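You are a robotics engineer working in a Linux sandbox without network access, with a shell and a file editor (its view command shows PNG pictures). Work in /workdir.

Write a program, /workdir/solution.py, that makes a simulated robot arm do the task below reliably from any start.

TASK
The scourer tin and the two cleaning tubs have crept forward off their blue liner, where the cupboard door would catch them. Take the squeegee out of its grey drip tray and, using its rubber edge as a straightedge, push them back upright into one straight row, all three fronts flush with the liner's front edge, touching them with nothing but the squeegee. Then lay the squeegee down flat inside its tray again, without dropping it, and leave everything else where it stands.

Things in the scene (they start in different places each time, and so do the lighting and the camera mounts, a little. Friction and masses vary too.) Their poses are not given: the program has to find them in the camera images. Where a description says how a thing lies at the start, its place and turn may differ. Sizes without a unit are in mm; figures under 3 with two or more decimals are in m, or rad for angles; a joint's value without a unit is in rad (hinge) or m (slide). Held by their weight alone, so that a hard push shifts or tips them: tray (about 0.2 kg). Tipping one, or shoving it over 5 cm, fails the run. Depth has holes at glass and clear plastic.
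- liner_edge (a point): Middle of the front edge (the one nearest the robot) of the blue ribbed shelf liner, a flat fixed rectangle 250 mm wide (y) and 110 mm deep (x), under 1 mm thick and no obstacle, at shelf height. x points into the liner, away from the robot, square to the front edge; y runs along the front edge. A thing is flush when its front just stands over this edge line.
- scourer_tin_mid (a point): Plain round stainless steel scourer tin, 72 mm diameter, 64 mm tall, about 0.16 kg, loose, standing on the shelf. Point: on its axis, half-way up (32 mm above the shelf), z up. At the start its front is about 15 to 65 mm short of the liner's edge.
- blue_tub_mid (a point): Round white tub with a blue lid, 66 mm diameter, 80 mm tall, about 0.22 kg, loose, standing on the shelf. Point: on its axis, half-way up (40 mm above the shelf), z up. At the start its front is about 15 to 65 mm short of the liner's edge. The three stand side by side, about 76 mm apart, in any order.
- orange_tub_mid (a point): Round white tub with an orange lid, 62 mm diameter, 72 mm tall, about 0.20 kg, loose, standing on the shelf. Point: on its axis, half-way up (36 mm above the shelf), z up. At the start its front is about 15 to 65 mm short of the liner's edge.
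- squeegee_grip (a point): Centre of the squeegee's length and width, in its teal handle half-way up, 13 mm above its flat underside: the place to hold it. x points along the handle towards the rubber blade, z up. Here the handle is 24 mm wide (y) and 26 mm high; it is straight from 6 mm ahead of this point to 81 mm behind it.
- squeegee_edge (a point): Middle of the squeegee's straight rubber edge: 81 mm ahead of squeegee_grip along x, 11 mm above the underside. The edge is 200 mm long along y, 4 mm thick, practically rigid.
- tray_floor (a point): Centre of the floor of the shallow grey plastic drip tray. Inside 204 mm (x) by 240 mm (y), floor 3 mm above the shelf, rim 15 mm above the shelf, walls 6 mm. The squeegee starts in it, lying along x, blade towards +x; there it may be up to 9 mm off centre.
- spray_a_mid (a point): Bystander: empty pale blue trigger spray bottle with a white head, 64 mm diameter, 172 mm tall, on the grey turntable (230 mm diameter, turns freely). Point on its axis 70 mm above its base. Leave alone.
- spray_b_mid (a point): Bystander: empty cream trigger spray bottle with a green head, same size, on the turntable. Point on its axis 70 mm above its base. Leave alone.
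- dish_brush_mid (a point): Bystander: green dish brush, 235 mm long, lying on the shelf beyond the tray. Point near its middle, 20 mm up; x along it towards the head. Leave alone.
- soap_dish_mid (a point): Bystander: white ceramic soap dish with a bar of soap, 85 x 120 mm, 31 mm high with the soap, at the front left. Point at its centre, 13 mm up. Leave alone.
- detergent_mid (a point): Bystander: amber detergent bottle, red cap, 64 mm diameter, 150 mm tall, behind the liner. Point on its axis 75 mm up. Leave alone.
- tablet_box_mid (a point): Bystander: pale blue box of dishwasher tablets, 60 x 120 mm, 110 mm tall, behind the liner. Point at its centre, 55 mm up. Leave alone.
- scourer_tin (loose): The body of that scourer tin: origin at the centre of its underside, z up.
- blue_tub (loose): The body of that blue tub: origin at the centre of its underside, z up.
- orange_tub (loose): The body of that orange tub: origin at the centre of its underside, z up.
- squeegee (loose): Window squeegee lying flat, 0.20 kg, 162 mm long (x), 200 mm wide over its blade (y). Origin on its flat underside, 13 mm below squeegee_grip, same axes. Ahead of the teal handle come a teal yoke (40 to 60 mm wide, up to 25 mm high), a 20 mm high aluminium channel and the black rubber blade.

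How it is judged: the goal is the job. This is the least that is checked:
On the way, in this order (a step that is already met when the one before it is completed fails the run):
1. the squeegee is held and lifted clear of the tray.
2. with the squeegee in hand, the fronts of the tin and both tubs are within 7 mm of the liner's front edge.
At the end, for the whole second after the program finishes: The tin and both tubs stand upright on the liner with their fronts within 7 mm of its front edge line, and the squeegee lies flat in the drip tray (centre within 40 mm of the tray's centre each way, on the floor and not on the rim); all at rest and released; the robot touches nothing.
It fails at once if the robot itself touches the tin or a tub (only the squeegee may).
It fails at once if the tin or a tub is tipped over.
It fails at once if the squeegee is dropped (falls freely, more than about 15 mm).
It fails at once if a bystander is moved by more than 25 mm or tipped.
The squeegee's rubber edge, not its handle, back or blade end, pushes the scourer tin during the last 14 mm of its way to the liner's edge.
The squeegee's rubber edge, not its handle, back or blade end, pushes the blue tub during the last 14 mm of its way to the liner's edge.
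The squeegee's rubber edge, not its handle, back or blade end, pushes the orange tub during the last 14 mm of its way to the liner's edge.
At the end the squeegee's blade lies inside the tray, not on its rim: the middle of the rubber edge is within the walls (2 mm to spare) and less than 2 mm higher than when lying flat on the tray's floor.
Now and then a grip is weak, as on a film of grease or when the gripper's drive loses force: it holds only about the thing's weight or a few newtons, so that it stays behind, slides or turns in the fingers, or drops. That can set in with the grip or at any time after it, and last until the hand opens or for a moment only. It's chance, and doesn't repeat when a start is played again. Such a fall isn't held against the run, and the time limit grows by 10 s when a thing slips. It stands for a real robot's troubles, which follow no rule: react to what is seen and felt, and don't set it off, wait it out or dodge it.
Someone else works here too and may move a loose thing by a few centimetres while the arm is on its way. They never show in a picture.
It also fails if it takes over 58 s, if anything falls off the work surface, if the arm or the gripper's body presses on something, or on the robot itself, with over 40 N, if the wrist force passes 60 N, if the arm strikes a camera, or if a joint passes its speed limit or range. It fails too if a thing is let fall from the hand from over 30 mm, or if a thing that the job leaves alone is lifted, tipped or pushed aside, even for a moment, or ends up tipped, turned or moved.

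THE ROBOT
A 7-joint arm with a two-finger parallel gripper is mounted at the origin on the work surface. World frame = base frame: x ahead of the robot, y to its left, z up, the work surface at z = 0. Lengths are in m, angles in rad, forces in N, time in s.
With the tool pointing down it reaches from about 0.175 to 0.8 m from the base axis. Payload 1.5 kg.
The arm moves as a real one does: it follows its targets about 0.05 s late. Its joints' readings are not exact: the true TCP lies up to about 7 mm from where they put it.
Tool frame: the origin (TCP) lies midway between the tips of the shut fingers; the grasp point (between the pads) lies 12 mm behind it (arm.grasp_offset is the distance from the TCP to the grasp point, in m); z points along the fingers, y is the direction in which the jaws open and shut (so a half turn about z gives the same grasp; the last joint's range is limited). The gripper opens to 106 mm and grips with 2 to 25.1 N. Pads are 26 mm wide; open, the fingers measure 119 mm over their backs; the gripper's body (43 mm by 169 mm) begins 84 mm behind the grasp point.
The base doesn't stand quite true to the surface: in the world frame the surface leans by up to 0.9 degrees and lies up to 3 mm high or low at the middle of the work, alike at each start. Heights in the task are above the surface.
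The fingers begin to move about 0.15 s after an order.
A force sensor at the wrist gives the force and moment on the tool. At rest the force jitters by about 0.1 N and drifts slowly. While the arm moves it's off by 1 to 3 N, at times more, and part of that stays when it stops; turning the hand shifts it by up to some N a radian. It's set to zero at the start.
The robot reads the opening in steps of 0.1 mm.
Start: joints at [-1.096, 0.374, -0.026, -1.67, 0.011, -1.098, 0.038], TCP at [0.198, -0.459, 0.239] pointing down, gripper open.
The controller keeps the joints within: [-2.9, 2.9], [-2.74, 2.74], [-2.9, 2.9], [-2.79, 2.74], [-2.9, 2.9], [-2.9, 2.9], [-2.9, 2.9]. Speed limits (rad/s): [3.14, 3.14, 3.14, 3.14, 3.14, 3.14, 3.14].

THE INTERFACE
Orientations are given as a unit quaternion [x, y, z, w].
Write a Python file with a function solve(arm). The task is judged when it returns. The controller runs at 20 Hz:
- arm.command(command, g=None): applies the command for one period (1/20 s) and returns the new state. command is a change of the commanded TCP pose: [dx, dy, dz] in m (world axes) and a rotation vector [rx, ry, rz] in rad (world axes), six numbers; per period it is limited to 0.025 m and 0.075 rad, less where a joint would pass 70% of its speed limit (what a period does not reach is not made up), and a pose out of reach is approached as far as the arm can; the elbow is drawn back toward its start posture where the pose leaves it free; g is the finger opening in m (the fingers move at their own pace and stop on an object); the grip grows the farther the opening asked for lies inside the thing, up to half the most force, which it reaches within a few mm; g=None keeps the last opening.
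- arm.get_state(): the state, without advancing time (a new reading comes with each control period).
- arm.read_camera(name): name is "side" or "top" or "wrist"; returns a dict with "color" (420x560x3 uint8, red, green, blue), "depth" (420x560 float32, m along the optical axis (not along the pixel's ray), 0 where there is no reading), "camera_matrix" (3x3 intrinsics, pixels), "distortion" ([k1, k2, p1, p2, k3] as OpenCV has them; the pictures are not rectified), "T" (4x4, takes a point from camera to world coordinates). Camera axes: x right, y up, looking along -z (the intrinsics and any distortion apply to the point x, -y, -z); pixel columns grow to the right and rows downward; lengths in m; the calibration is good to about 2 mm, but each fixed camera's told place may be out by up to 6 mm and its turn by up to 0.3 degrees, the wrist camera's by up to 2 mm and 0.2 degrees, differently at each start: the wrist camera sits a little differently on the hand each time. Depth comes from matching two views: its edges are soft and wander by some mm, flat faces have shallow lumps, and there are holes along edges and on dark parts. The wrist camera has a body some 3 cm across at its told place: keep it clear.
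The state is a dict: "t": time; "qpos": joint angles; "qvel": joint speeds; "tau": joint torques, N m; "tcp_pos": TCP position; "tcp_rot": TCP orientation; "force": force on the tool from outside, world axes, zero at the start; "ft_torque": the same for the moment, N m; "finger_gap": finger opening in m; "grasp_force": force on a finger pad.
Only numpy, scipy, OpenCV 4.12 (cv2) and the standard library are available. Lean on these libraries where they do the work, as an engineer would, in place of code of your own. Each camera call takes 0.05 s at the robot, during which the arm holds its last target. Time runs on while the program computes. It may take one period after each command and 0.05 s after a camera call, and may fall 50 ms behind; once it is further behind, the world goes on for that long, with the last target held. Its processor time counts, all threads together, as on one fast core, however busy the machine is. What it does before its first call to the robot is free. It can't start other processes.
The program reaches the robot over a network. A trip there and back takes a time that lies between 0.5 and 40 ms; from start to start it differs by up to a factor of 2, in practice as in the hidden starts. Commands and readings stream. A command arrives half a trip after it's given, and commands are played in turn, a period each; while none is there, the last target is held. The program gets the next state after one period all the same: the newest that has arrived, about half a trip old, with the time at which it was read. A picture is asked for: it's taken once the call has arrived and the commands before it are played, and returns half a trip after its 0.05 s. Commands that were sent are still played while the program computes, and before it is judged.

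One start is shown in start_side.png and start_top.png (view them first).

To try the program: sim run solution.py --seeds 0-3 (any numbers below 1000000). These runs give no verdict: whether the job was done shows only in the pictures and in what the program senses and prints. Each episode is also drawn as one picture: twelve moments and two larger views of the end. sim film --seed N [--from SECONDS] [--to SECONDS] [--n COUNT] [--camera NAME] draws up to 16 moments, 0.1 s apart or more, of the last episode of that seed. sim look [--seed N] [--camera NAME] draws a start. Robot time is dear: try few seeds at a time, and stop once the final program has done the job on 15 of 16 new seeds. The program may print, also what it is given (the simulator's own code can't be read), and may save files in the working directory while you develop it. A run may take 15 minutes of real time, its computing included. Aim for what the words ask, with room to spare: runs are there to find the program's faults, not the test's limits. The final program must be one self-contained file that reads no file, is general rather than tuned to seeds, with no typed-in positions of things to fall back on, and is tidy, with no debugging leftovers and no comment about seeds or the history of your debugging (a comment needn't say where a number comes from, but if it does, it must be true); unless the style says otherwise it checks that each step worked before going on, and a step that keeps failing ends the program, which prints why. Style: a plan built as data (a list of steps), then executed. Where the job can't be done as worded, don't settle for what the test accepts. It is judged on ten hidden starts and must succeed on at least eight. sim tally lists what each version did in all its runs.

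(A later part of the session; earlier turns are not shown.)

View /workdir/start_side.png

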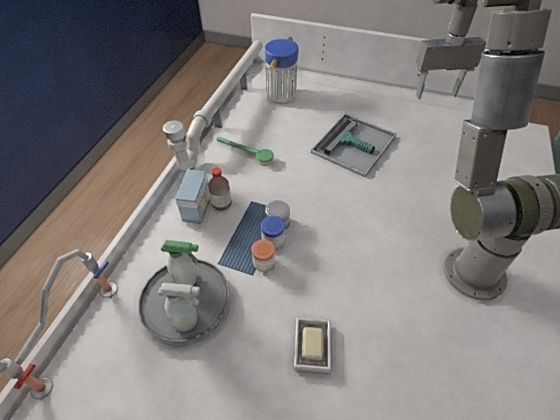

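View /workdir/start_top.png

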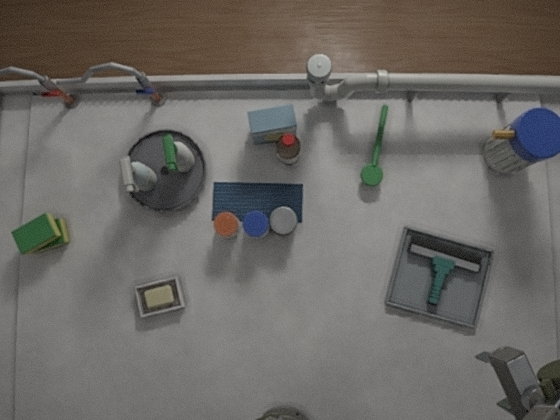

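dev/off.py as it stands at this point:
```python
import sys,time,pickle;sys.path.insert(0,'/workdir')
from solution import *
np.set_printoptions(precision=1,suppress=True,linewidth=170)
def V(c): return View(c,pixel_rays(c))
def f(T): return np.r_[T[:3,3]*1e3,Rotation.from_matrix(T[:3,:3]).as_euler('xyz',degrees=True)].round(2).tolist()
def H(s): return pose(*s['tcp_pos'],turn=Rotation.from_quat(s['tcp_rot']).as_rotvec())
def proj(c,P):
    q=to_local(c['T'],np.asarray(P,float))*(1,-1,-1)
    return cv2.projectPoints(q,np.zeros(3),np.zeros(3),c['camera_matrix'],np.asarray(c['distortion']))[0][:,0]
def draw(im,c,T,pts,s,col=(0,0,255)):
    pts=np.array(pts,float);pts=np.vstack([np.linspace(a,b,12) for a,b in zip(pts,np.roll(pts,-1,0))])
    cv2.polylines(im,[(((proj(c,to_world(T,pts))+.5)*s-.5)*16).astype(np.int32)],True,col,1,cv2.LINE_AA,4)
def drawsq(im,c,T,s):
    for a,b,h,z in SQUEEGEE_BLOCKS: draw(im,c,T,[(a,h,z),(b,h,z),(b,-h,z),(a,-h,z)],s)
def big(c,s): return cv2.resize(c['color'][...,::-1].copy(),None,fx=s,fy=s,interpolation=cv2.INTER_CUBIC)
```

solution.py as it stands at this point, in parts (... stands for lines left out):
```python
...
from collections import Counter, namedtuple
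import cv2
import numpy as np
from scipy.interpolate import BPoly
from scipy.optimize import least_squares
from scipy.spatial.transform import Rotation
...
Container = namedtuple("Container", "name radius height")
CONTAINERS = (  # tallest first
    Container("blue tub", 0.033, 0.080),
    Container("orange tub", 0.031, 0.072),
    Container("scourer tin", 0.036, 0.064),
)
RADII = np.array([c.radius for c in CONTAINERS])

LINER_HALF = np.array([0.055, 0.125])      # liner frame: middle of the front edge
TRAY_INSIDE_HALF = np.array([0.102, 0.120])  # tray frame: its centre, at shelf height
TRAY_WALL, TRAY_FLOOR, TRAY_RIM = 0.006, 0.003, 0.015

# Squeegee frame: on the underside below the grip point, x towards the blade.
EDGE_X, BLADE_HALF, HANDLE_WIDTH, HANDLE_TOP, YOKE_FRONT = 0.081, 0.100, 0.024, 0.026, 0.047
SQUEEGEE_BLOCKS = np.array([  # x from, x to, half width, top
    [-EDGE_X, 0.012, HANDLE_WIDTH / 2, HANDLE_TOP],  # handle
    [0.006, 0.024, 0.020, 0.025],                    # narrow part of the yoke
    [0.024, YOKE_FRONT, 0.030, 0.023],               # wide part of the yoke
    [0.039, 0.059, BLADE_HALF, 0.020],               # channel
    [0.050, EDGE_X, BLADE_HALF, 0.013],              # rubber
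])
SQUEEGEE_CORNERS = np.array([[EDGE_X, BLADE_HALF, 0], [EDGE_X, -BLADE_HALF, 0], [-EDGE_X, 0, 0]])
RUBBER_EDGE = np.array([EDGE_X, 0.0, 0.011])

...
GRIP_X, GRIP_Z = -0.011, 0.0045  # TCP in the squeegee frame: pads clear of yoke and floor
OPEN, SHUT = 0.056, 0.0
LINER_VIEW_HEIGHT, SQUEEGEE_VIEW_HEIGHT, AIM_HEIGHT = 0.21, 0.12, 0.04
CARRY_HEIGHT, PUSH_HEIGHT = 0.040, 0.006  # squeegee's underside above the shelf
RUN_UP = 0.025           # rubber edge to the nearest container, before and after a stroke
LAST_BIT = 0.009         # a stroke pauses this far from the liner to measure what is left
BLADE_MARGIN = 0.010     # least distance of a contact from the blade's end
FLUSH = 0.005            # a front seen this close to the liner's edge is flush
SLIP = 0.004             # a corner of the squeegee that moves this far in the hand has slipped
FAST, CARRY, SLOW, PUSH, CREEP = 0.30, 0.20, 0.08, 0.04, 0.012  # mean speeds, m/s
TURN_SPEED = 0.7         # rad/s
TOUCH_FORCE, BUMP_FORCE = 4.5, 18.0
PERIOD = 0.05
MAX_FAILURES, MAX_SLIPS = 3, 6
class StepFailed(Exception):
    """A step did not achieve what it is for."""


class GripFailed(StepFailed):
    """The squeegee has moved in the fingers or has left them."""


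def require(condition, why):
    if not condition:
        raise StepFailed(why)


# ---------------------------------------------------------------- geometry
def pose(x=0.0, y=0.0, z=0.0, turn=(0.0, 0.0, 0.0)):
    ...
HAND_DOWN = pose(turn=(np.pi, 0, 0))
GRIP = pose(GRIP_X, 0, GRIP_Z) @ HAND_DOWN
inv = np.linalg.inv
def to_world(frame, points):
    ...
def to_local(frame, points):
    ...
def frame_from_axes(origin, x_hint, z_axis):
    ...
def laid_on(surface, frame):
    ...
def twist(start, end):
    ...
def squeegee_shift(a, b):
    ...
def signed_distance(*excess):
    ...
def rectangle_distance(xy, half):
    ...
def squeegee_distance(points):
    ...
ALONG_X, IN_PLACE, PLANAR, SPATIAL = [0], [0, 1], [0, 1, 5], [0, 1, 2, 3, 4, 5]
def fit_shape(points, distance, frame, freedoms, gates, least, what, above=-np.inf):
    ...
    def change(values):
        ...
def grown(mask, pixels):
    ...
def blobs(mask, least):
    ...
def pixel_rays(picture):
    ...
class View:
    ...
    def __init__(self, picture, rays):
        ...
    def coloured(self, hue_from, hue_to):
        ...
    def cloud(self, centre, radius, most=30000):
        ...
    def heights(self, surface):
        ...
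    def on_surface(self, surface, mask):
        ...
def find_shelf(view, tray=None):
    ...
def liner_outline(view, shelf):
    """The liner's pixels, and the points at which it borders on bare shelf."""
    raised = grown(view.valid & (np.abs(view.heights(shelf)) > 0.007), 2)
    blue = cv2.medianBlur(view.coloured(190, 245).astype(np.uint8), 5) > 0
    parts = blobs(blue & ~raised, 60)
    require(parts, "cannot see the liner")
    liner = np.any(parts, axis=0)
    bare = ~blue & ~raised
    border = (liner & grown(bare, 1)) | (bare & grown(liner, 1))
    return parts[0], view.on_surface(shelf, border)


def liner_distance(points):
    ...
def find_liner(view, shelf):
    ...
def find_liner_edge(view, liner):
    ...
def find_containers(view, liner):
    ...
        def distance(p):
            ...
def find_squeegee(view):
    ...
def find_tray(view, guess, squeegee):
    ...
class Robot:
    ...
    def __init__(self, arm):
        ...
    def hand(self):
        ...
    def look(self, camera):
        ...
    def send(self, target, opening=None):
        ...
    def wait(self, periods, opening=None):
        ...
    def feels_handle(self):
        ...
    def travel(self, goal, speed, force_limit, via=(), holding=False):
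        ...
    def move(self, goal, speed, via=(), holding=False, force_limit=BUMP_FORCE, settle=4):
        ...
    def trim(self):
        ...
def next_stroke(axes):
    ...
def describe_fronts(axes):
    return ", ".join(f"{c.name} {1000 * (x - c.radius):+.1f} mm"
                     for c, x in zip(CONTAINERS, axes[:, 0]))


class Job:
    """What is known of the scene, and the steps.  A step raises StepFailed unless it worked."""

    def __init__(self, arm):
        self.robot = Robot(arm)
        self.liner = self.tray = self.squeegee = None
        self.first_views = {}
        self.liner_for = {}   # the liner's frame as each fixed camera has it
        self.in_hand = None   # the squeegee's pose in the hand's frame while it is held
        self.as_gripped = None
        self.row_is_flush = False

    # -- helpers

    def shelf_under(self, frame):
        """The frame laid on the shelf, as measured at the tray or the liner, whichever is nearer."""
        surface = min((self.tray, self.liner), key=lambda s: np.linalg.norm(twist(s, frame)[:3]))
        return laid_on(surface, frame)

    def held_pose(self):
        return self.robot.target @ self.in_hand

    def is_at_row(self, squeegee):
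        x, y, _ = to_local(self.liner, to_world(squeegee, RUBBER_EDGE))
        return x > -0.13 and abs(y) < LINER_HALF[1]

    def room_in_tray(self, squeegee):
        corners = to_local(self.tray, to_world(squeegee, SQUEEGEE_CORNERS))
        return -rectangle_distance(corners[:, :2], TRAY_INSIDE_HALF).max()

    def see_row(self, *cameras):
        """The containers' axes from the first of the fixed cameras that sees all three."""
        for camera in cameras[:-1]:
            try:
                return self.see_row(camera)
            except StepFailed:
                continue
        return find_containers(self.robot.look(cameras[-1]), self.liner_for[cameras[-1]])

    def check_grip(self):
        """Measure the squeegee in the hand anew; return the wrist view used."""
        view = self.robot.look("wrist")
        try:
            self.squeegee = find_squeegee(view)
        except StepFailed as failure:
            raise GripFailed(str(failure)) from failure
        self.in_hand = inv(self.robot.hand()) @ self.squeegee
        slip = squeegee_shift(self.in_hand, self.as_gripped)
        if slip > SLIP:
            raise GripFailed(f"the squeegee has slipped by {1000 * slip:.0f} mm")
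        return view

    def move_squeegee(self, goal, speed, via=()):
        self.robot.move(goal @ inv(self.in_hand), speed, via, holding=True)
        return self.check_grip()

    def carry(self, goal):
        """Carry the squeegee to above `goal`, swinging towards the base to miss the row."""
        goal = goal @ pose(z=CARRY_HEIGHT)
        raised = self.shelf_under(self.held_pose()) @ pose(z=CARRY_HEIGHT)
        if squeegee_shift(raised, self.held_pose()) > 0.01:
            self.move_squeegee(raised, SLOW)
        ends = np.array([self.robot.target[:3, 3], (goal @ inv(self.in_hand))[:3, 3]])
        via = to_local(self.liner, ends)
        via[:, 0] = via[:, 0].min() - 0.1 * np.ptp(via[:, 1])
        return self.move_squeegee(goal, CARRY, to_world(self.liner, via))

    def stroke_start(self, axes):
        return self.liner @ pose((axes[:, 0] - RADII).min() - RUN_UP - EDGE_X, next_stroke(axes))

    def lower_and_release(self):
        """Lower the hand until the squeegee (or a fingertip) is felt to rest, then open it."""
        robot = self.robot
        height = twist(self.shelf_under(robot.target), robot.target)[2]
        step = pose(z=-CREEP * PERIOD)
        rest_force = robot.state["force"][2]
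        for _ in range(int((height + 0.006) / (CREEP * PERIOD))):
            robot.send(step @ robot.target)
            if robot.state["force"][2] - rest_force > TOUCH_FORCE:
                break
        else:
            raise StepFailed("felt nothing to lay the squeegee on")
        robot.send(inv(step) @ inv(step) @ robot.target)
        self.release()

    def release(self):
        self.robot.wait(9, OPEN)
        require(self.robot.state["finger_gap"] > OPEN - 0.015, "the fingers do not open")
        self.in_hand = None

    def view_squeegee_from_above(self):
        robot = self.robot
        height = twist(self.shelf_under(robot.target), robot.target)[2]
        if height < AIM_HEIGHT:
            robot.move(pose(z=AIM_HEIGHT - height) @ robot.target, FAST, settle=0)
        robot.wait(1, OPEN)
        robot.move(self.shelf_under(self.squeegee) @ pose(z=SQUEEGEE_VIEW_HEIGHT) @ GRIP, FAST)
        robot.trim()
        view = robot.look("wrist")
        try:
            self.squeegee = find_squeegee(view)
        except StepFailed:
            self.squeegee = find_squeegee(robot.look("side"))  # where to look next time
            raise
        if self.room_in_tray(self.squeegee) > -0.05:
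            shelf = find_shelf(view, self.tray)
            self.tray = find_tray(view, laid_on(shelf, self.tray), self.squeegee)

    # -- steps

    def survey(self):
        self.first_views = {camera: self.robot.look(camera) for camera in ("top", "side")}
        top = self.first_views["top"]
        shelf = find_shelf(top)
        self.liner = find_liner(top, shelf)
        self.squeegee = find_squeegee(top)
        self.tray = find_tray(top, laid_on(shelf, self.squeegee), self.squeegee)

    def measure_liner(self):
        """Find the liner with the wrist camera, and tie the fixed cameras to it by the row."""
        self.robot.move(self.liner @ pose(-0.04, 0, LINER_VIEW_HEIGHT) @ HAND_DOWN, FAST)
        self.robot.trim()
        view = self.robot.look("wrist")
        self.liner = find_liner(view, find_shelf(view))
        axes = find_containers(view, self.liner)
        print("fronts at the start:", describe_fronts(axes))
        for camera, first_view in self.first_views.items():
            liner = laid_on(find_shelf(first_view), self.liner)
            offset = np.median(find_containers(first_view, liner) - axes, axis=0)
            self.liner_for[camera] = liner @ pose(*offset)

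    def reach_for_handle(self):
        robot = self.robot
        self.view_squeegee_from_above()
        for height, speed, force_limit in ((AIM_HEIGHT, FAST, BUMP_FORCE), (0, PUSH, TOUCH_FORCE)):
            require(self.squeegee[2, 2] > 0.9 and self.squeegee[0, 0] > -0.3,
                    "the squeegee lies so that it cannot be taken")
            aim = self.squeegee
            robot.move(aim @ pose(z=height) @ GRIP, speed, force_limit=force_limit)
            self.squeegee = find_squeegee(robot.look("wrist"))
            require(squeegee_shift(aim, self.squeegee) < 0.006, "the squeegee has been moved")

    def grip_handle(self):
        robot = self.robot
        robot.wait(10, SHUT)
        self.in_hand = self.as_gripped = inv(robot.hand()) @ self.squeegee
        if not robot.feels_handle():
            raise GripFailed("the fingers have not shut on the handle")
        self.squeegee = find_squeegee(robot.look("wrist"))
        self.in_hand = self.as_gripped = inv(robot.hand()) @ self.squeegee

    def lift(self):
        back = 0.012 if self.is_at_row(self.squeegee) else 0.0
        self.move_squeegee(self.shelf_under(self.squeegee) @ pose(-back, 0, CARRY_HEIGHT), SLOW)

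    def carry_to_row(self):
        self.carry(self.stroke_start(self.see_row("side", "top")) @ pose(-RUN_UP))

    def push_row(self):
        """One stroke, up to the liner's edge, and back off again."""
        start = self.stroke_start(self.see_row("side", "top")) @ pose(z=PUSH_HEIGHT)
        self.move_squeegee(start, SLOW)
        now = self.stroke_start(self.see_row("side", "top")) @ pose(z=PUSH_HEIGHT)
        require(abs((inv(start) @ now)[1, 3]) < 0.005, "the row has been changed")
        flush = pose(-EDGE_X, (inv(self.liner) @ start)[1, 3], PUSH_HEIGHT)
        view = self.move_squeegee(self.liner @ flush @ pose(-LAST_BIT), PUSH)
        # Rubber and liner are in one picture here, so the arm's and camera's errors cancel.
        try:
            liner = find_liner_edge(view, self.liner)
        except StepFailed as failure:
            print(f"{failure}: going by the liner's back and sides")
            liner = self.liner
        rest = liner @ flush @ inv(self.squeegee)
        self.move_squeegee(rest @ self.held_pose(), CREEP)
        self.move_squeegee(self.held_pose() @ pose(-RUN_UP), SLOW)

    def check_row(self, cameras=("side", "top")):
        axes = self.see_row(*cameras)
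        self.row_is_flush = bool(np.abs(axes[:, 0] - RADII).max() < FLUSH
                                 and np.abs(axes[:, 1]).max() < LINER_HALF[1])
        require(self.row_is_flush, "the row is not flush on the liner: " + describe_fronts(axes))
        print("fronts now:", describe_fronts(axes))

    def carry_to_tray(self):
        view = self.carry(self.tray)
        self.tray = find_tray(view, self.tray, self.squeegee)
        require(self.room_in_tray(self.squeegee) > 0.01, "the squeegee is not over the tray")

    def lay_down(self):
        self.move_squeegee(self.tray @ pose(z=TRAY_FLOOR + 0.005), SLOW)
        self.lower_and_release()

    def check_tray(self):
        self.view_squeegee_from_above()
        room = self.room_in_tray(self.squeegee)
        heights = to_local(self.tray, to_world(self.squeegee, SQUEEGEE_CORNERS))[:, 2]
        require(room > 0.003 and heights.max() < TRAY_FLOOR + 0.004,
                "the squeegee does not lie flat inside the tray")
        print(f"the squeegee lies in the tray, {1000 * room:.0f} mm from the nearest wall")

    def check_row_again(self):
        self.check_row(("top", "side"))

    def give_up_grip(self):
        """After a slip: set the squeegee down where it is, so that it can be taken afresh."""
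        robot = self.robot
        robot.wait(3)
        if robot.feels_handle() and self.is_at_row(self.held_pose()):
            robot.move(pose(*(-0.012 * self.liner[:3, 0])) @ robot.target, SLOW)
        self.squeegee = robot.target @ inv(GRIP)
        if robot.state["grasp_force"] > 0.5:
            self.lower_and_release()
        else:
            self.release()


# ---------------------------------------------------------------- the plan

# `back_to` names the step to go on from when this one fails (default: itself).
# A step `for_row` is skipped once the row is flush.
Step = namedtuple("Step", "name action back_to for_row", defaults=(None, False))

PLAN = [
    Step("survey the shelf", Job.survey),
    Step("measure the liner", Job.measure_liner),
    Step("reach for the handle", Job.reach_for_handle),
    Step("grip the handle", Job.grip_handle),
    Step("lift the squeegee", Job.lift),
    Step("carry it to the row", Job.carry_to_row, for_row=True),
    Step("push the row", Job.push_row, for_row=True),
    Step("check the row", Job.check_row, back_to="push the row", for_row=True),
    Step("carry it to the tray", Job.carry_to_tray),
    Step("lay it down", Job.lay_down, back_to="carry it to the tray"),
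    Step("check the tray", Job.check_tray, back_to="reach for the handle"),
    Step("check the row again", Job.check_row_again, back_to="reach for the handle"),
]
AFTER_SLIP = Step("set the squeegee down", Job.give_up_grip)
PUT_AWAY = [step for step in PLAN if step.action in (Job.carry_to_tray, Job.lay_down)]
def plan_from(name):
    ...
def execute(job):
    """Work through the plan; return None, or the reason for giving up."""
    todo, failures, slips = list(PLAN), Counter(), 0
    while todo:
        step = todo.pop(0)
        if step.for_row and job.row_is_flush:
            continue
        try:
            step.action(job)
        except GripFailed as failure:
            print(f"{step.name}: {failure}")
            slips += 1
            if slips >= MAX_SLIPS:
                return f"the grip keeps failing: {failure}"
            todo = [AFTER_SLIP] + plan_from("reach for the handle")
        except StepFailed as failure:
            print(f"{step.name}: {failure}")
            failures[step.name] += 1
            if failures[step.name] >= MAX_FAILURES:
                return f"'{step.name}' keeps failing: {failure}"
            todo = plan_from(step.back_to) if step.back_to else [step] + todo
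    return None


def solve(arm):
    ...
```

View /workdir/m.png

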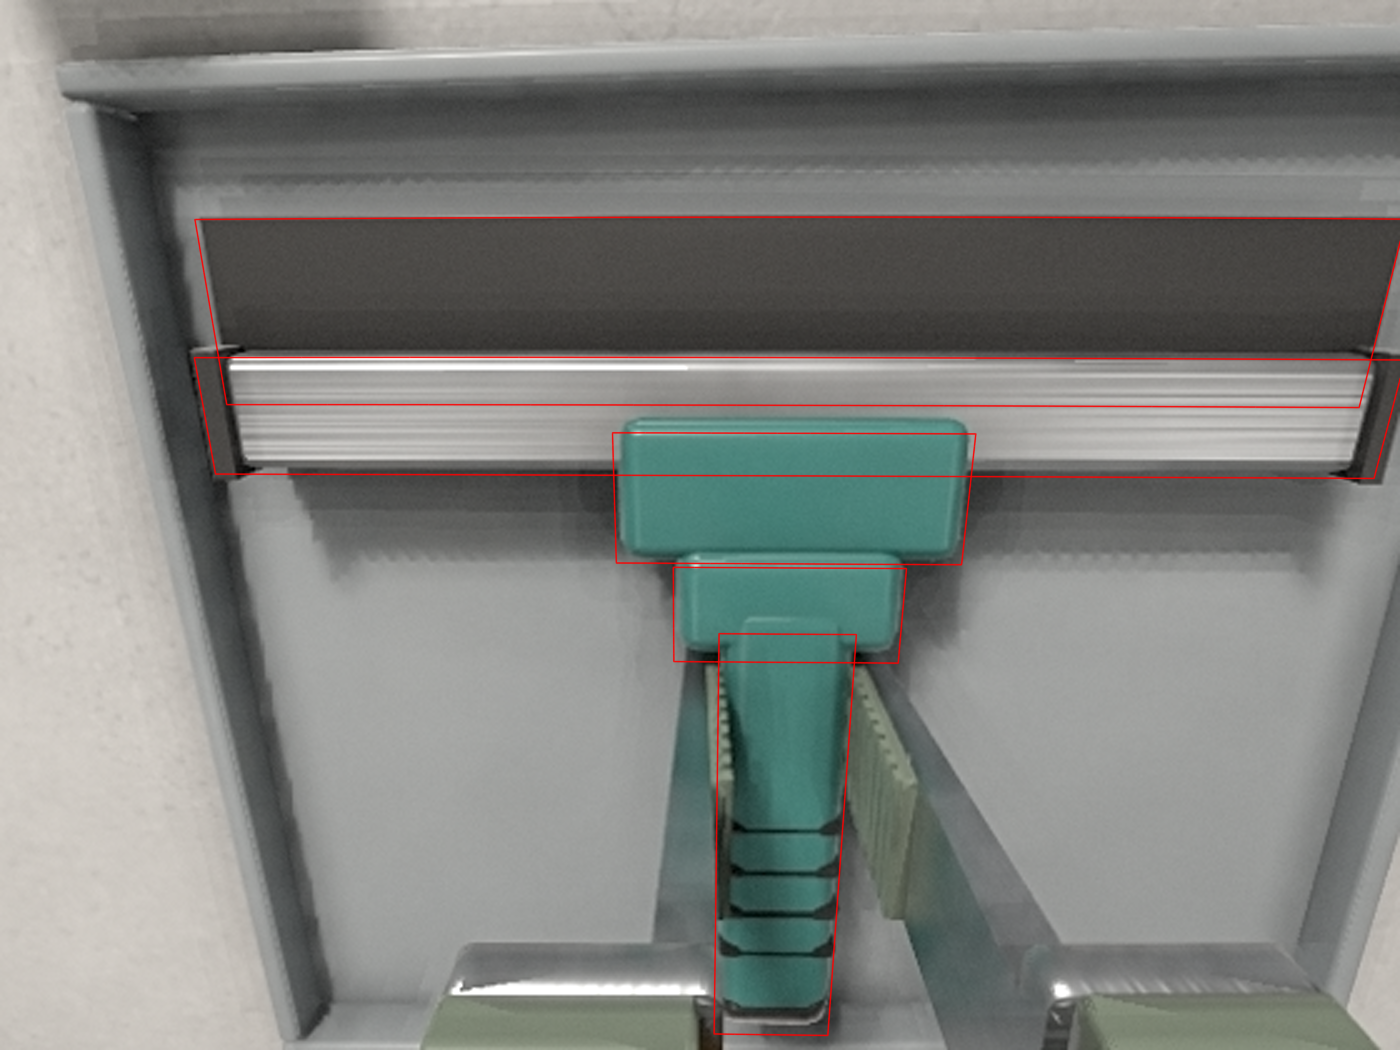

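```bash
cd /workdir; python3 - <<'E'
s=open('solution.py').read()
def rep(a,b):
    global s
    assert s.count(a)==1,a
    s=s.replace(a,b)
rep("0.026, 0.047","0.026, 0.049")
rep("[-EDGE_X, 0.012,","[-EDGE_X, 0.015,")
rep("[0.006, 0.024, 0.020","[0.006, 0.026, 0.020")
rep("[0.024, YOKE_FRONT","[0.025, YOKE_FRONT")
rep("        self.liner_for = {}   # the liner's frame as each fixed camera has it\n","        self.ties = {}        # per fixed camera: its liner frame, and its error on each container\n")
rep("""        return find_containers(self.robot.look(cameras[-1]), self.liner_for[cameras[-1]])
""","""        liner, errors = self.ties[cameras[-1]]
        return find_containers(self.robot.look(cameras[-1]), liner) - errors
""")
rep("""            offset = np.median(find_containers(first_view, liner) - axes, axis=0)
            self.liner_for[camera] = liner @ pose(*offset)
""","""            errors = find_containers(first_view, liner) - axes
            typical = np.median(errors, axis=0)
            errors[np.linalg.norm(errors - typical, axis=1) > 0.007] = typical  # moved meanwhile
            self.ties[camera] = liner, errors
""")
open('solution.py','w').write(s)
E
cat > dev/tail.py <<'E'

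import pickle as _p, os as _o, sys as _s
_solve=solve
_pr=print
class _Rec:
    def __init__(s,a): s.a=a;s.S=[];s.C=[]
    def get_state(s): return s.a.get_state()
    def _step(s):
        f=_s._getframe()
        while f and f.f_code.co_name!='execute': f=f.f_back
        return f.f_locals['step'].name if f else '-'
    def command(s,c,g=None):
        st=s.a.command(c,g);s.S.append((s._step(),st));return st
    def read_camera(s,n):
        c=s.a.read_camera(n);s.C.append((s._step(),n,s.a.get_state(),c));return c
def solve(arm):
    global print,execute
    r=_Rec(arm);jobs=[];ex=execute
    def execute(j): jobs.append(j);return ex(j)
    def print(*a): _pr('%5.1f'%arm.get_state()['t'],*a)
    try:
        _solve(r)
        j=jobs[0]
        if arm.get_state()['t']<52 and j.in_hand is None:
            j.robot.move(pose(z=.08)@j.robot.target,FAST,settle=0)
            j.robot.move(j.liner@pose(-.06,0,.2)@HAND_DOWN,FAST)
            v=j.robot.look('wrist');li=find_liner(v,find_shelf(v));a=find_containers(v,li)
            print('CLOSE LOOK',describe_fronts(a),'y',(a[:,1]*1e3).round(),'liner diff',(twist(j.liner,li)*1e3).round(1))
    finally:
        n='dev/r_%08x.pkl'%int.from_bytes(_o.urandom(4));_p.dump((r.S,r.C),open(n,'wb'));_pr(n)
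E
cat solution.py dev/tail.py > dev/run.py; sim run dev/run.py --seeds 2-3
```

```text
seed 2: ran (27.07 s, 0.79 s of it while the program computed)
  peaks (forces smoothed over 0.04 s; joint_speed as a share of its limit): {'wrist_N': 5.82, 'joint_speed': 0.34}
  printed:
      3.1 fronts at the start: blue tub -41.8 mm, orange tub -30.5 mm, scourer tin -50.6 mm
     16.6 fronts now: blue tub +1.0 mm, orange tub +0.8 mm, scourer tin +1.7 mm
     23.2 the squeegee lies in the tray, 19 mm from the nearest wall
     23.3 fronts now: blue tub +2.4 mm, orange tub +1.5 mm, scourer tin +2.0 mm
     23.3 done
     25.7 CLOSE LOOK blue tub +0.6 mm, orange tub +1.2 mm, scourer tin +2.1 mm y [ 78. -74.  -3.] liner diff [ 1.2  1.   0.1  0.1 -0.3 -9.8]
    dev/r_f5b47112.pkl
seed 3: ran (26.21 s, 1.01 s of it while the program computed)
  peaks (forces smoothed over 0.04 s; joint_speed as a share of its limit): {'wrist_N': 6.56, 'joint_speed': 0.36}
  printed:
      3.0 fronts at the start: blue tub -27.3 mm, orange tub -53.3 mm, scourer tin -45.3 mm
     16.3 fronts now: blue tub +0.6 mm, orange tub +2.7 mm, scourer tin +3.6 mm
     22.6 the squeegee lies in the tray, 19 mm from the nearest wall
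     22.6 fronts now: blue tub +0.7 mm, orange tub -0.9 mm, scourer tin +3.9 mm
     22.6 done
     24.8 CLOSE LOOK blue tub +2.2 mm, orange tub +1.2 mm, scourer tin +1.7 mm y [ -1. -73.  80.] liner diff [ 0.4 -0.   0.2 -0.1 -0.2 -1. ]
    dev/r_3d24c55d.pkl
seed 2 drawn, picture: /workdir/pics/film_4_2.png
seed 3 drawn, picture: /workdir/pics/film_4_3.png
2 run
```

```bash
cd /workdir/dev; cat > t2.py <<'E'
from off import *
rows=[]
for fn in sys.argv[1:]:
    S,C=pickle.load(open(fn,'rb'))
    W=[(t,s,c) for t,n,s,c in C if n=='wrist']
    ims=[];rect=[(0,.125,0),(.11,.125,0),(.11,-.125,0),(0,-.125,0)];k=1.2
    def dots(im,c,b):
        for p in proj(c,b[::3]): im[min(int((p[1]+.5)*k),im.shape[0]-1),min(int((p[0]+.5)*k),im.shape[1]-1)]=(0,255,255)
    for t,s,c in (W[-1],W[0]):
        v=V(c);li=find_liner(v,find_shelf(v));im=big(c,k);draw(im,c,li,rect,k);dots(im,c,liner_outline(v,li)[1])
        for a,cc in zip(find_containers(v,li),CONTAINERS): draw(im,c,li,[(a[0]+cc.radius*np.cos(u),a[1]+cc.radius*np.sin(u),cc.height) for u in np.arange(0,6.28,.2)],k,(0,255,0))
        ims.append(im)
    P=[w for w in W if w[0]=='push the row']
    for t,s,c in P[-3:]:
        v=V(c);q=find_squeegee(v)
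        try:e=f(inv(li)@find_liner_edge(v,li))[0]
        except StepFailed:e=None
        print('edge',e,'blade',f(inv(li)@q@pose(EDGE_X)),s['force'])
    c=P[-3][2];v=V(c);im=big(c,k);draw(im,c,li,rect,k);dots(im,c,liner_outline(v,li)[1]);ims.append(im)
    rows.append(np.hstack(ims))
    for t,s,c in W[4:-2]: print(t,round(s['t'],1),f(inv(H(s)@inv(GRIP))@find_squeegee(V(c))),round(s['grasp_force'],1),s['ft_torque']*1e3)
cv2.imwrite('../m.png',np.vstack(rows))
E
python3 t2.py r_f5b47112.pkl r_3d24c55d.pkl
```

View /workdir/m.png

View /workdir/pics/film_4_3.png

```text
edge 0.53 blade [-9.8, 0.41, 5.63, -0.03, 0.22, -0.08] [-1.7  1.  -2.4]
edge 5.46 blade [0.99, 0.78, 6.18, -0.14, -0.01, -0.29] [-1.6  0.8 -2.3]
edge 0.58 blade [-23.53, 1.07, 7.27, -0.07, -0.25, -0.11] [ 0.5  0.8 -1.9]
grip the handle 8.1 [0.92, 0.05, 0.03, 0.04, -0.1, 0.3] 12.5 [102.2  16.4   9.3]
lift the squeegee 8.9 [0.96, -0.83, 0.02, 0.02, 0.13, 0.3] 12.5 [23.  69.3 -4.2]
carry it to the row 11.7 [0.88, -0.53, 0.1, 0.03, 0.15, 0.37] 12.5 [24.6 93.7 10.3]
push the row 12.6 [0.73, -0.73, -0.18, 0.06, 0.17, 0.35] 12.5 [ 17.6 101.9  -7.4]
push the row 14.6 [0.84, -0.05, 0.03, 0.07, 0.3, 0.4] 12.5 [ 30.1 445.9 -21.9]
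push the row 15.9 [1.03, 0.08, -0.02, -0.08, 0.34, 0.11] 12.5 [ 43.3 453.  -18.2]
push the row 16.6 [0.44, -0.61, 0.08, -0.06, 0.27, 0.22] 12.5 [58.7 49.7  5. ]
carry it to the tray 17.3 [0.73, -0.11, 0.15, 0.03, 0.23, 0.18] 12.5 [22.6 71.1 -2.2]
carry it to the tray 20.0 [0.7, -0.84, -0.1, -0.0, 0.24, 0.11] 12.5 [25.3 91.8 -0.1]
lay it down 20.7 [0.65, -0.94, 0.01, -0.03, 0.32, 0.15] 12.5 [ 36.1 101.4  -3.9]
edge 0.4 blade [-9.76, -2.65, 6.16, -0.05, 0.07, 0.04] [-1.6  0.1 -2.9]
edge None blade [0.76, -0.14, 6.25, 0.0, -0.08, -0.27] [-1.8 -0.  -2.3]
edge 0.55 blade [-24.21, -0.77, 6.72, 0.02, -0.17, 0.11] [-0.5 -0.  -2.1]
grip the handle 7.9 [0.39, -0.53, 0.02, 0.06, -0.05, 0.28] 12.5 [79.3 85.8  8.1]
lift the squeegee 8.8 [0.86, -0.49, 0.01, 0.04, -0.01, 0.19] 12.5 [34.6 80.9 -4.6]
carry it to the row 11.1 [0.35, -0.7, -0.09, 0.07, 0.04, 0.41] 12.5 [ 2.6 85.2 -5.1]
push the row 12.1 [0.64, 0.5, -0.16, 0.03, 0.1, 0.19] 12.5 [  5.5 106.6 -10.5]
push the row 14.2 [0.67, -0.51, -0.11, 0.04, 0.14, 0.31] 12.5 [ -6.5 348.  -17.5]
push the row 15.5 [0.81, 0.49, -0.06, 0.04, 0.08, 0.05] 12.5 [-48.1 341.2 -33.6]
push the row 16.1 [0.21, -0.83, -0.05, 0.04, 0.1, 0.41] 12.5 [ 22.5  57.7 -10.7]
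carry it to the tray 17.0 [0.73, 0.31, 0.14, 0.04, -0.02, 0.18] 12.5 [30.2 99.3 -4.8]
carry it to the tray 19.4 [0.29, -0.73, -0.08, -0.03, 0.02, 0.15] 12.5 [45.7 72.8  5.9]
lay it down 20.1 [0.42, -0.06, -0.26, 0.04, 0.03, 0.2] 12.5 [40.5 87.  -3.2]
```

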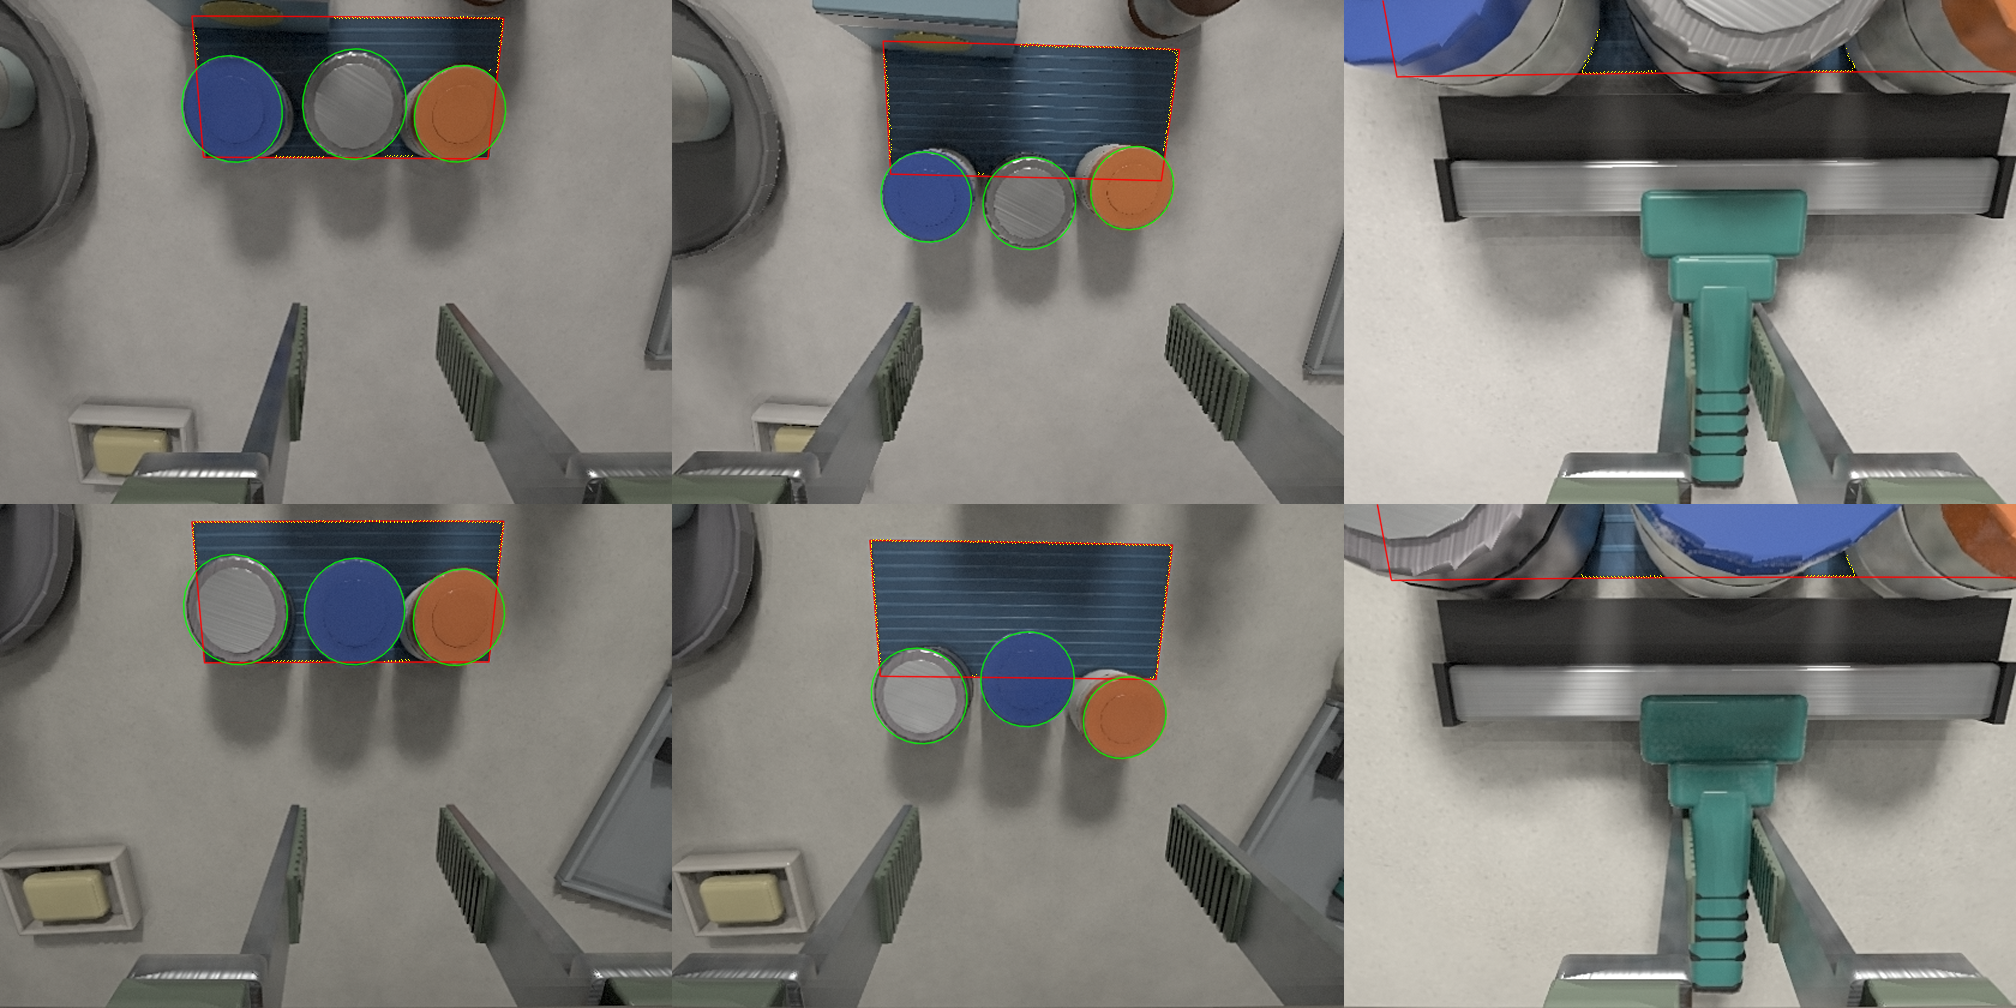

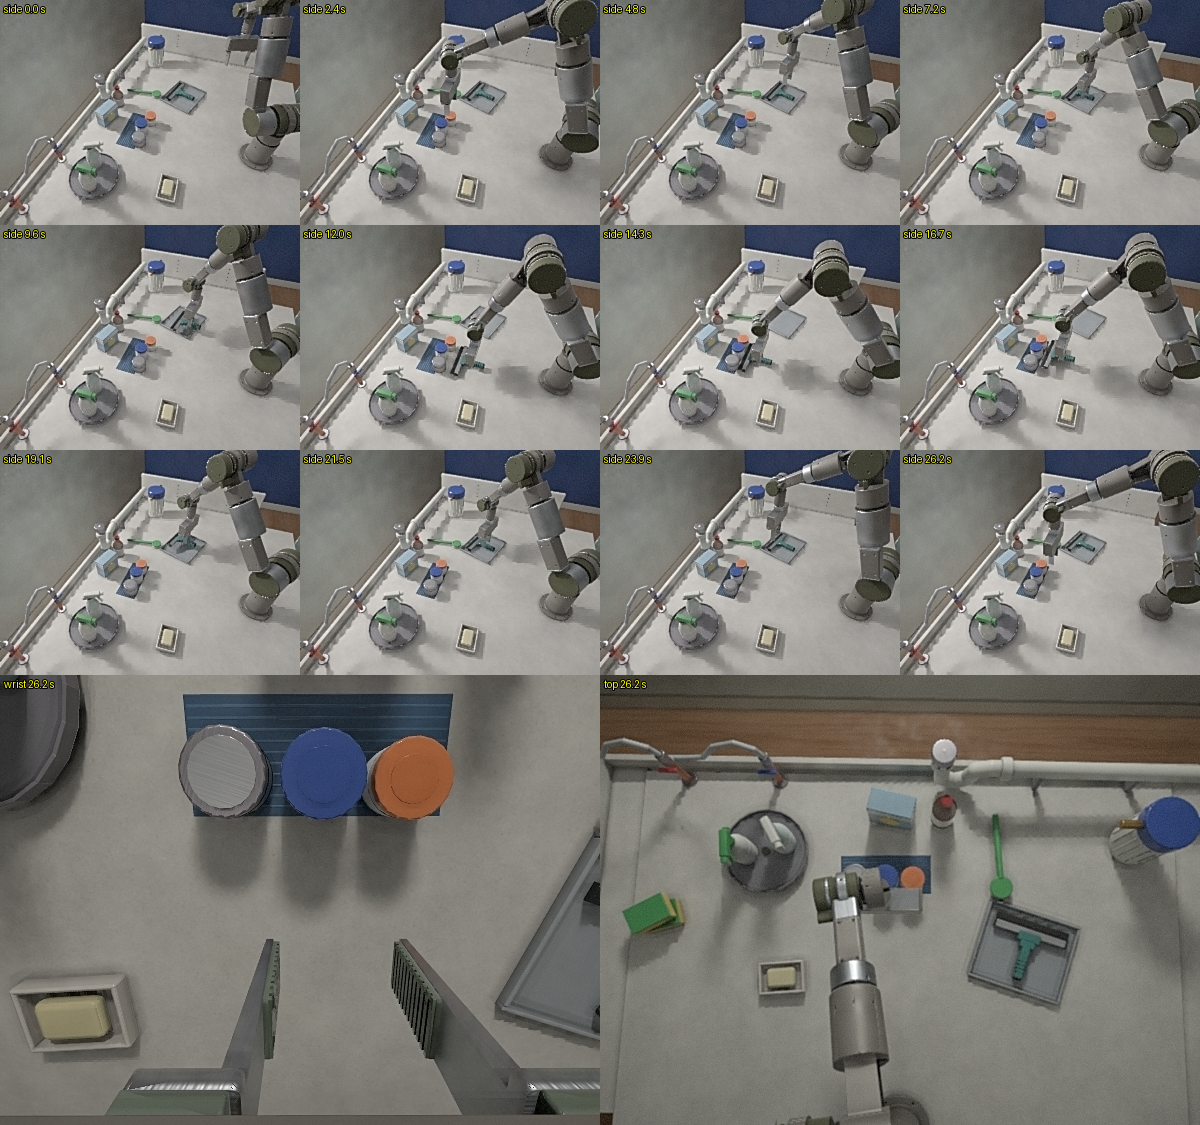

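```bash
cd /workdir; cat > dev/ed.py <<'E'
def rep(a,b):
    s=open('/workdir/solution.py').read()
    assert s.count(a)==1,a
    open('/workdir/solution.py','w').write(s.replace(a,b))
E
cd dev; python3 - <<'E'
from ed import rep
rep("""    raised = grown(view.valid & (np.abs(view.heights(shelf)) > 0.007), 2)
""","""    heights = np.where(view.valid, view.heights(shelf), 0).astype(np.float32)
    raised = grown(np.abs(cv2.medianBlur(heights, 5)) > 0.004, 3)
""")
rep("""        self.robot.move(self.liner @ pose(-0.04, 0, LINER_VIEW_HEIGHT) @ HAND_DOWN, FAST)
        self.robot.trim()
        view = self.robot.look("wrist")
        self.liner = find_liner(view, find_shelf(view))
        axes = find_containers(view, self.liner)
""","""        axes = self.view_row_from_above()
""")
rep("""    # -- steps
""","""    def view_row_from_above(self):
        robot = self.robot
        goal = self.liner @ pose(-0.04, 0, LINER_VIEW_HEIGHT) @ HAND_DOWN
        robot.move(goal, FAST, via=[(*robot.target[:2, 3], goal[2, 3])])
        robot.trim()
        view = robot.look("wrist")
        self.liner = find_liner(view, find_shelf(view))
        return find_containers(view, self.liner)

    # -- steps
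""")
rep('''    def check_row(self, cameras=("side", "top")):
        axes = self.see_row(*cameras)
        self.row_is_flush = bool(np.abs(axes[:, 0] - RADII).max() < FLUSH
                                 and np.abs(axes[:, 1]).max() < LINER_HALF[1])
        require(self.row_is_flush, "the row is not flush on the liner: " + describe_fronts(axes))
        print("fronts now:", describe_fronts(axes))
''','''    def check_row(self):
        self.note_row(self.see_row())
''')
rep('''    def check_row_again(self):
        self.check_row(("top", "side"))
''','''    def inspect_row(self):
        axes = self.view_row_from_above()
        if (axes[:, 0] - RADII).max() > FLUSH or np.abs(axes[:, 1]).max() > LINER_HALF[1]:
            raise Hopeless("a container is too far in or beside the liner: " + describe_fronts(axes))
        self.note_row(axes)
        print("fronts at the end:", describe_fronts(axes))
''')
rep('Step("check the row again", Job.check_row_again,','Step("inspect the row", Job.inspect_row,')
rep('''    def see_row(self, *cameras):
        """The containers' axes from the first of the fixed cameras that sees all three."""
        for camera in cameras[:-1]:
            try:
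                return self.see_row(camera)
            except StepFailed:
                continue
        liner, errors = self.ties[cameras[-1]]
        return find_containers(self.robot.look(cameras[-1]), liner) - errors
''','''    def see_row(self):
        """The containers' axes from the side camera or, if one is hidden there, from the top."""
        def seen_by(camera):
            liner, errors = self.ties[camera]
            return find_containers(self.robot.look(camera), liner) - errors

        try:
            return seen_by("side")
        except StepFailed:
            return seen_by("top")

    def note_row(self, axes):
        self.row_is_flush = (axes[:, 0] - RADII).min() > -FLUSH
        require(self.row_is_flush, "the row is short of the liner: " + describe_fronts(axes))
''')
s=open('../solution.py').read().replace('see_row("side", "top")','see_row()');open('../solution.py','w').write(s)
rep('''def require(''','''class Hopeless(StepFailed):
    """Trying again cannot help."""


def require(''')
rep('''        except GripFailed as failure:
            print(f"{step.name}: {failure}")
''','''        except Hopeless as failure:
            return str(failure)
        except GripFailed as failure:
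            print(f"{step.name}: {failure}")
''')
t=open('tail.py').read();a=t.index("        j=jobs[0]");b=t.index("    finally");open('tail.py','w').write(t[:a]+t[b:])
E
python3 - <<'E'
from off import *
for fn in ('r_f5b47112.pkl','r_3d24c55d.pkl'):
    S,C=pickle.load(open(fn,'rb'));W=[c for t,n,s,c in C if n=='wrist']
    for c in (C[0][3],W[0],W[-1]): v=V(c);print(f(find_liner(v,find_shelf(v))))
E
cd ..; cat solution.py dev/tail.py > dev/run.py; sim run dev/run.py --seeds 4-9
```

```text
[652.88, 32.17, 8.83, -0.62, -0.69, -7.79]
[656.25, 28.14, 6.02, -0.37, -1.23, -8.98]
[657.5, 29.2, 6.14, -0.37, -1.24, -9.63]
[603.98, 49.09, 2.04, -0.95, -0.41, 1.58]
[611.71, 49.28, 4.63, -0.41, -1.07, 1.07]
[612.08, 49.28, 4.81, -0.41, -1.08, 1.01]
seed 4: ran (36.78 s, 0.77 s of it while the program computed)
  peaks (forces smoothed over 0.04 s; joint_speed as a share of its limit): {'wrist_N': 9.14, 'joint_speed': 0.36}
  printed:
      3.4 fronts at the start: blue tub -41.8 mm, orange tub -18.8 mm, scourer tin -36.0 mm
      9.2 lift the squeegee: the squeegee has slipped by 8 mm
     32.6 the squeegee lies in the tray, 20 mm from the nearest wall
     35.4 fronts at the end: blue tub +2.8 mm, orange tub +1.5 mm, scourer tin +2.5 mm
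     35.4 done
    dev/r_ea9376a4.pkl
seed 5: ran (47.72 s, 0.78 s of it while the program computed)
  peaks (forces smoothed over 0.04 s; joint_speed as a share of its limit): {'wrist_N': 16.59, 'joint_speed': 0.4}
  printed:
      3.3 fronts at the start: blue tub -56.9 mm, orange tub -39.9 mm, scourer tin -60.4 mm
     12.9 carry it to the row: the squeegee has slipped by 25 mm
     22.2 lift the squeegee: the squeegee has slipped by 11 mm
     43.4 the squeegee lies in the tray, 18 mm from the nearest wall
     46.3 fronts at the end: blue tub +1.3 mm, orange tub +2.2 mm, scourer tin +1.0 mm
     46.3 done
    dev/r_520c9a6c.pkl
seed 6: ran (25.77 s, 1.02 s of it while the program computed)
  peaks (forces smoothed over 0.04 s; joint_speed as a share of its limit): {'wrist_N': 8.56, 'joint_speed': 0.32}
  printed:
      3.1 fronts at the start: blue tub -59.1 mm, orange tub -14.1 mm, scourer tin -32.9 mm
     22.6 the squeegee lies in the tray, 17 mm from the nearest wall
     24.4 fronts at the end: blue tub +1.7 mm, orange tub +1.2 mm, scourer tin +1.4 mm
     24.4 done
    dev/r_4c4f2bcf.pkl
seed 7: ran (1.82 s, 0.11 s of it while the program computed)
  peaks (forces smoothed over 0.04 s; joint_speed as a share of its limit): {'wrist_N': 0.1, 'joint_speed': 0.0}
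  printed:
      0.2 survey the shelf: cannot see the liner's whole width
      0.4 survey the shelf: cannot see the liner's whole width
      0.5 survey the shelf: cannot see the liner's whole width
      0.5 giving up: 'survey the shelf' keeps failing: cannot see the liner's whole width
    dev/r_70c9dea1.pkl
seed 8: ran (29.32 s, 0.8 s of it while the program computed)
  peaks (forces smoothed over 0.04 s; joint_speed as a share of its limit): {'wrist_N': 9.3, 'joint_speed': 0.36}
  printed:
      3.4 fronts at the start: blue tub -51.9 mm, orange tub -19.2 mm, scourer tin -58.3 mm
     24.7 the squeegee lies in the tray, 18 mm from the nearest wall
     27.9 fronts at the end: blue tub +1.4 mm, orange tub +1.7 mm, scourer tin +1.0 mm
     27.9 done
    dev/r_c678ef6a.pkl
seed 9: ran (25.54 s, 0.34 s of it while the program computed)
  peaks (forces smoothed over 0.04 s; joint_speed as a share of its limit): {'wrist_N': 8.73, 'joint_speed': 0.38}
  printed:
      3.2 fronts at the start: blue tub -27.5 mm, orange tub -29.9 mm, scourer tin -57.5 mm
     22.3 the squeegee lies in the tray, 18 mm from the nearest wall
     24.2 fronts at the end: blue tub +2.6 mm, orange tub +1.6 mm, scourer tin +1.5 mm
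     24.2 done
    dev/r_30870923.pkl
seed 4 drawn, picture: /workdir/pics/film_10_4.png
seed 5 drawn, picture: /workdir/pics/film_10_5.png
seed 6 drawn, picture: /workdir/pics/film_10_6.png
seed 8 drawn, picture: /workdir/pics/film_10_8.png
seed 9 drawn, picture: /workdir/pics/film_10_9.png
6 run
```

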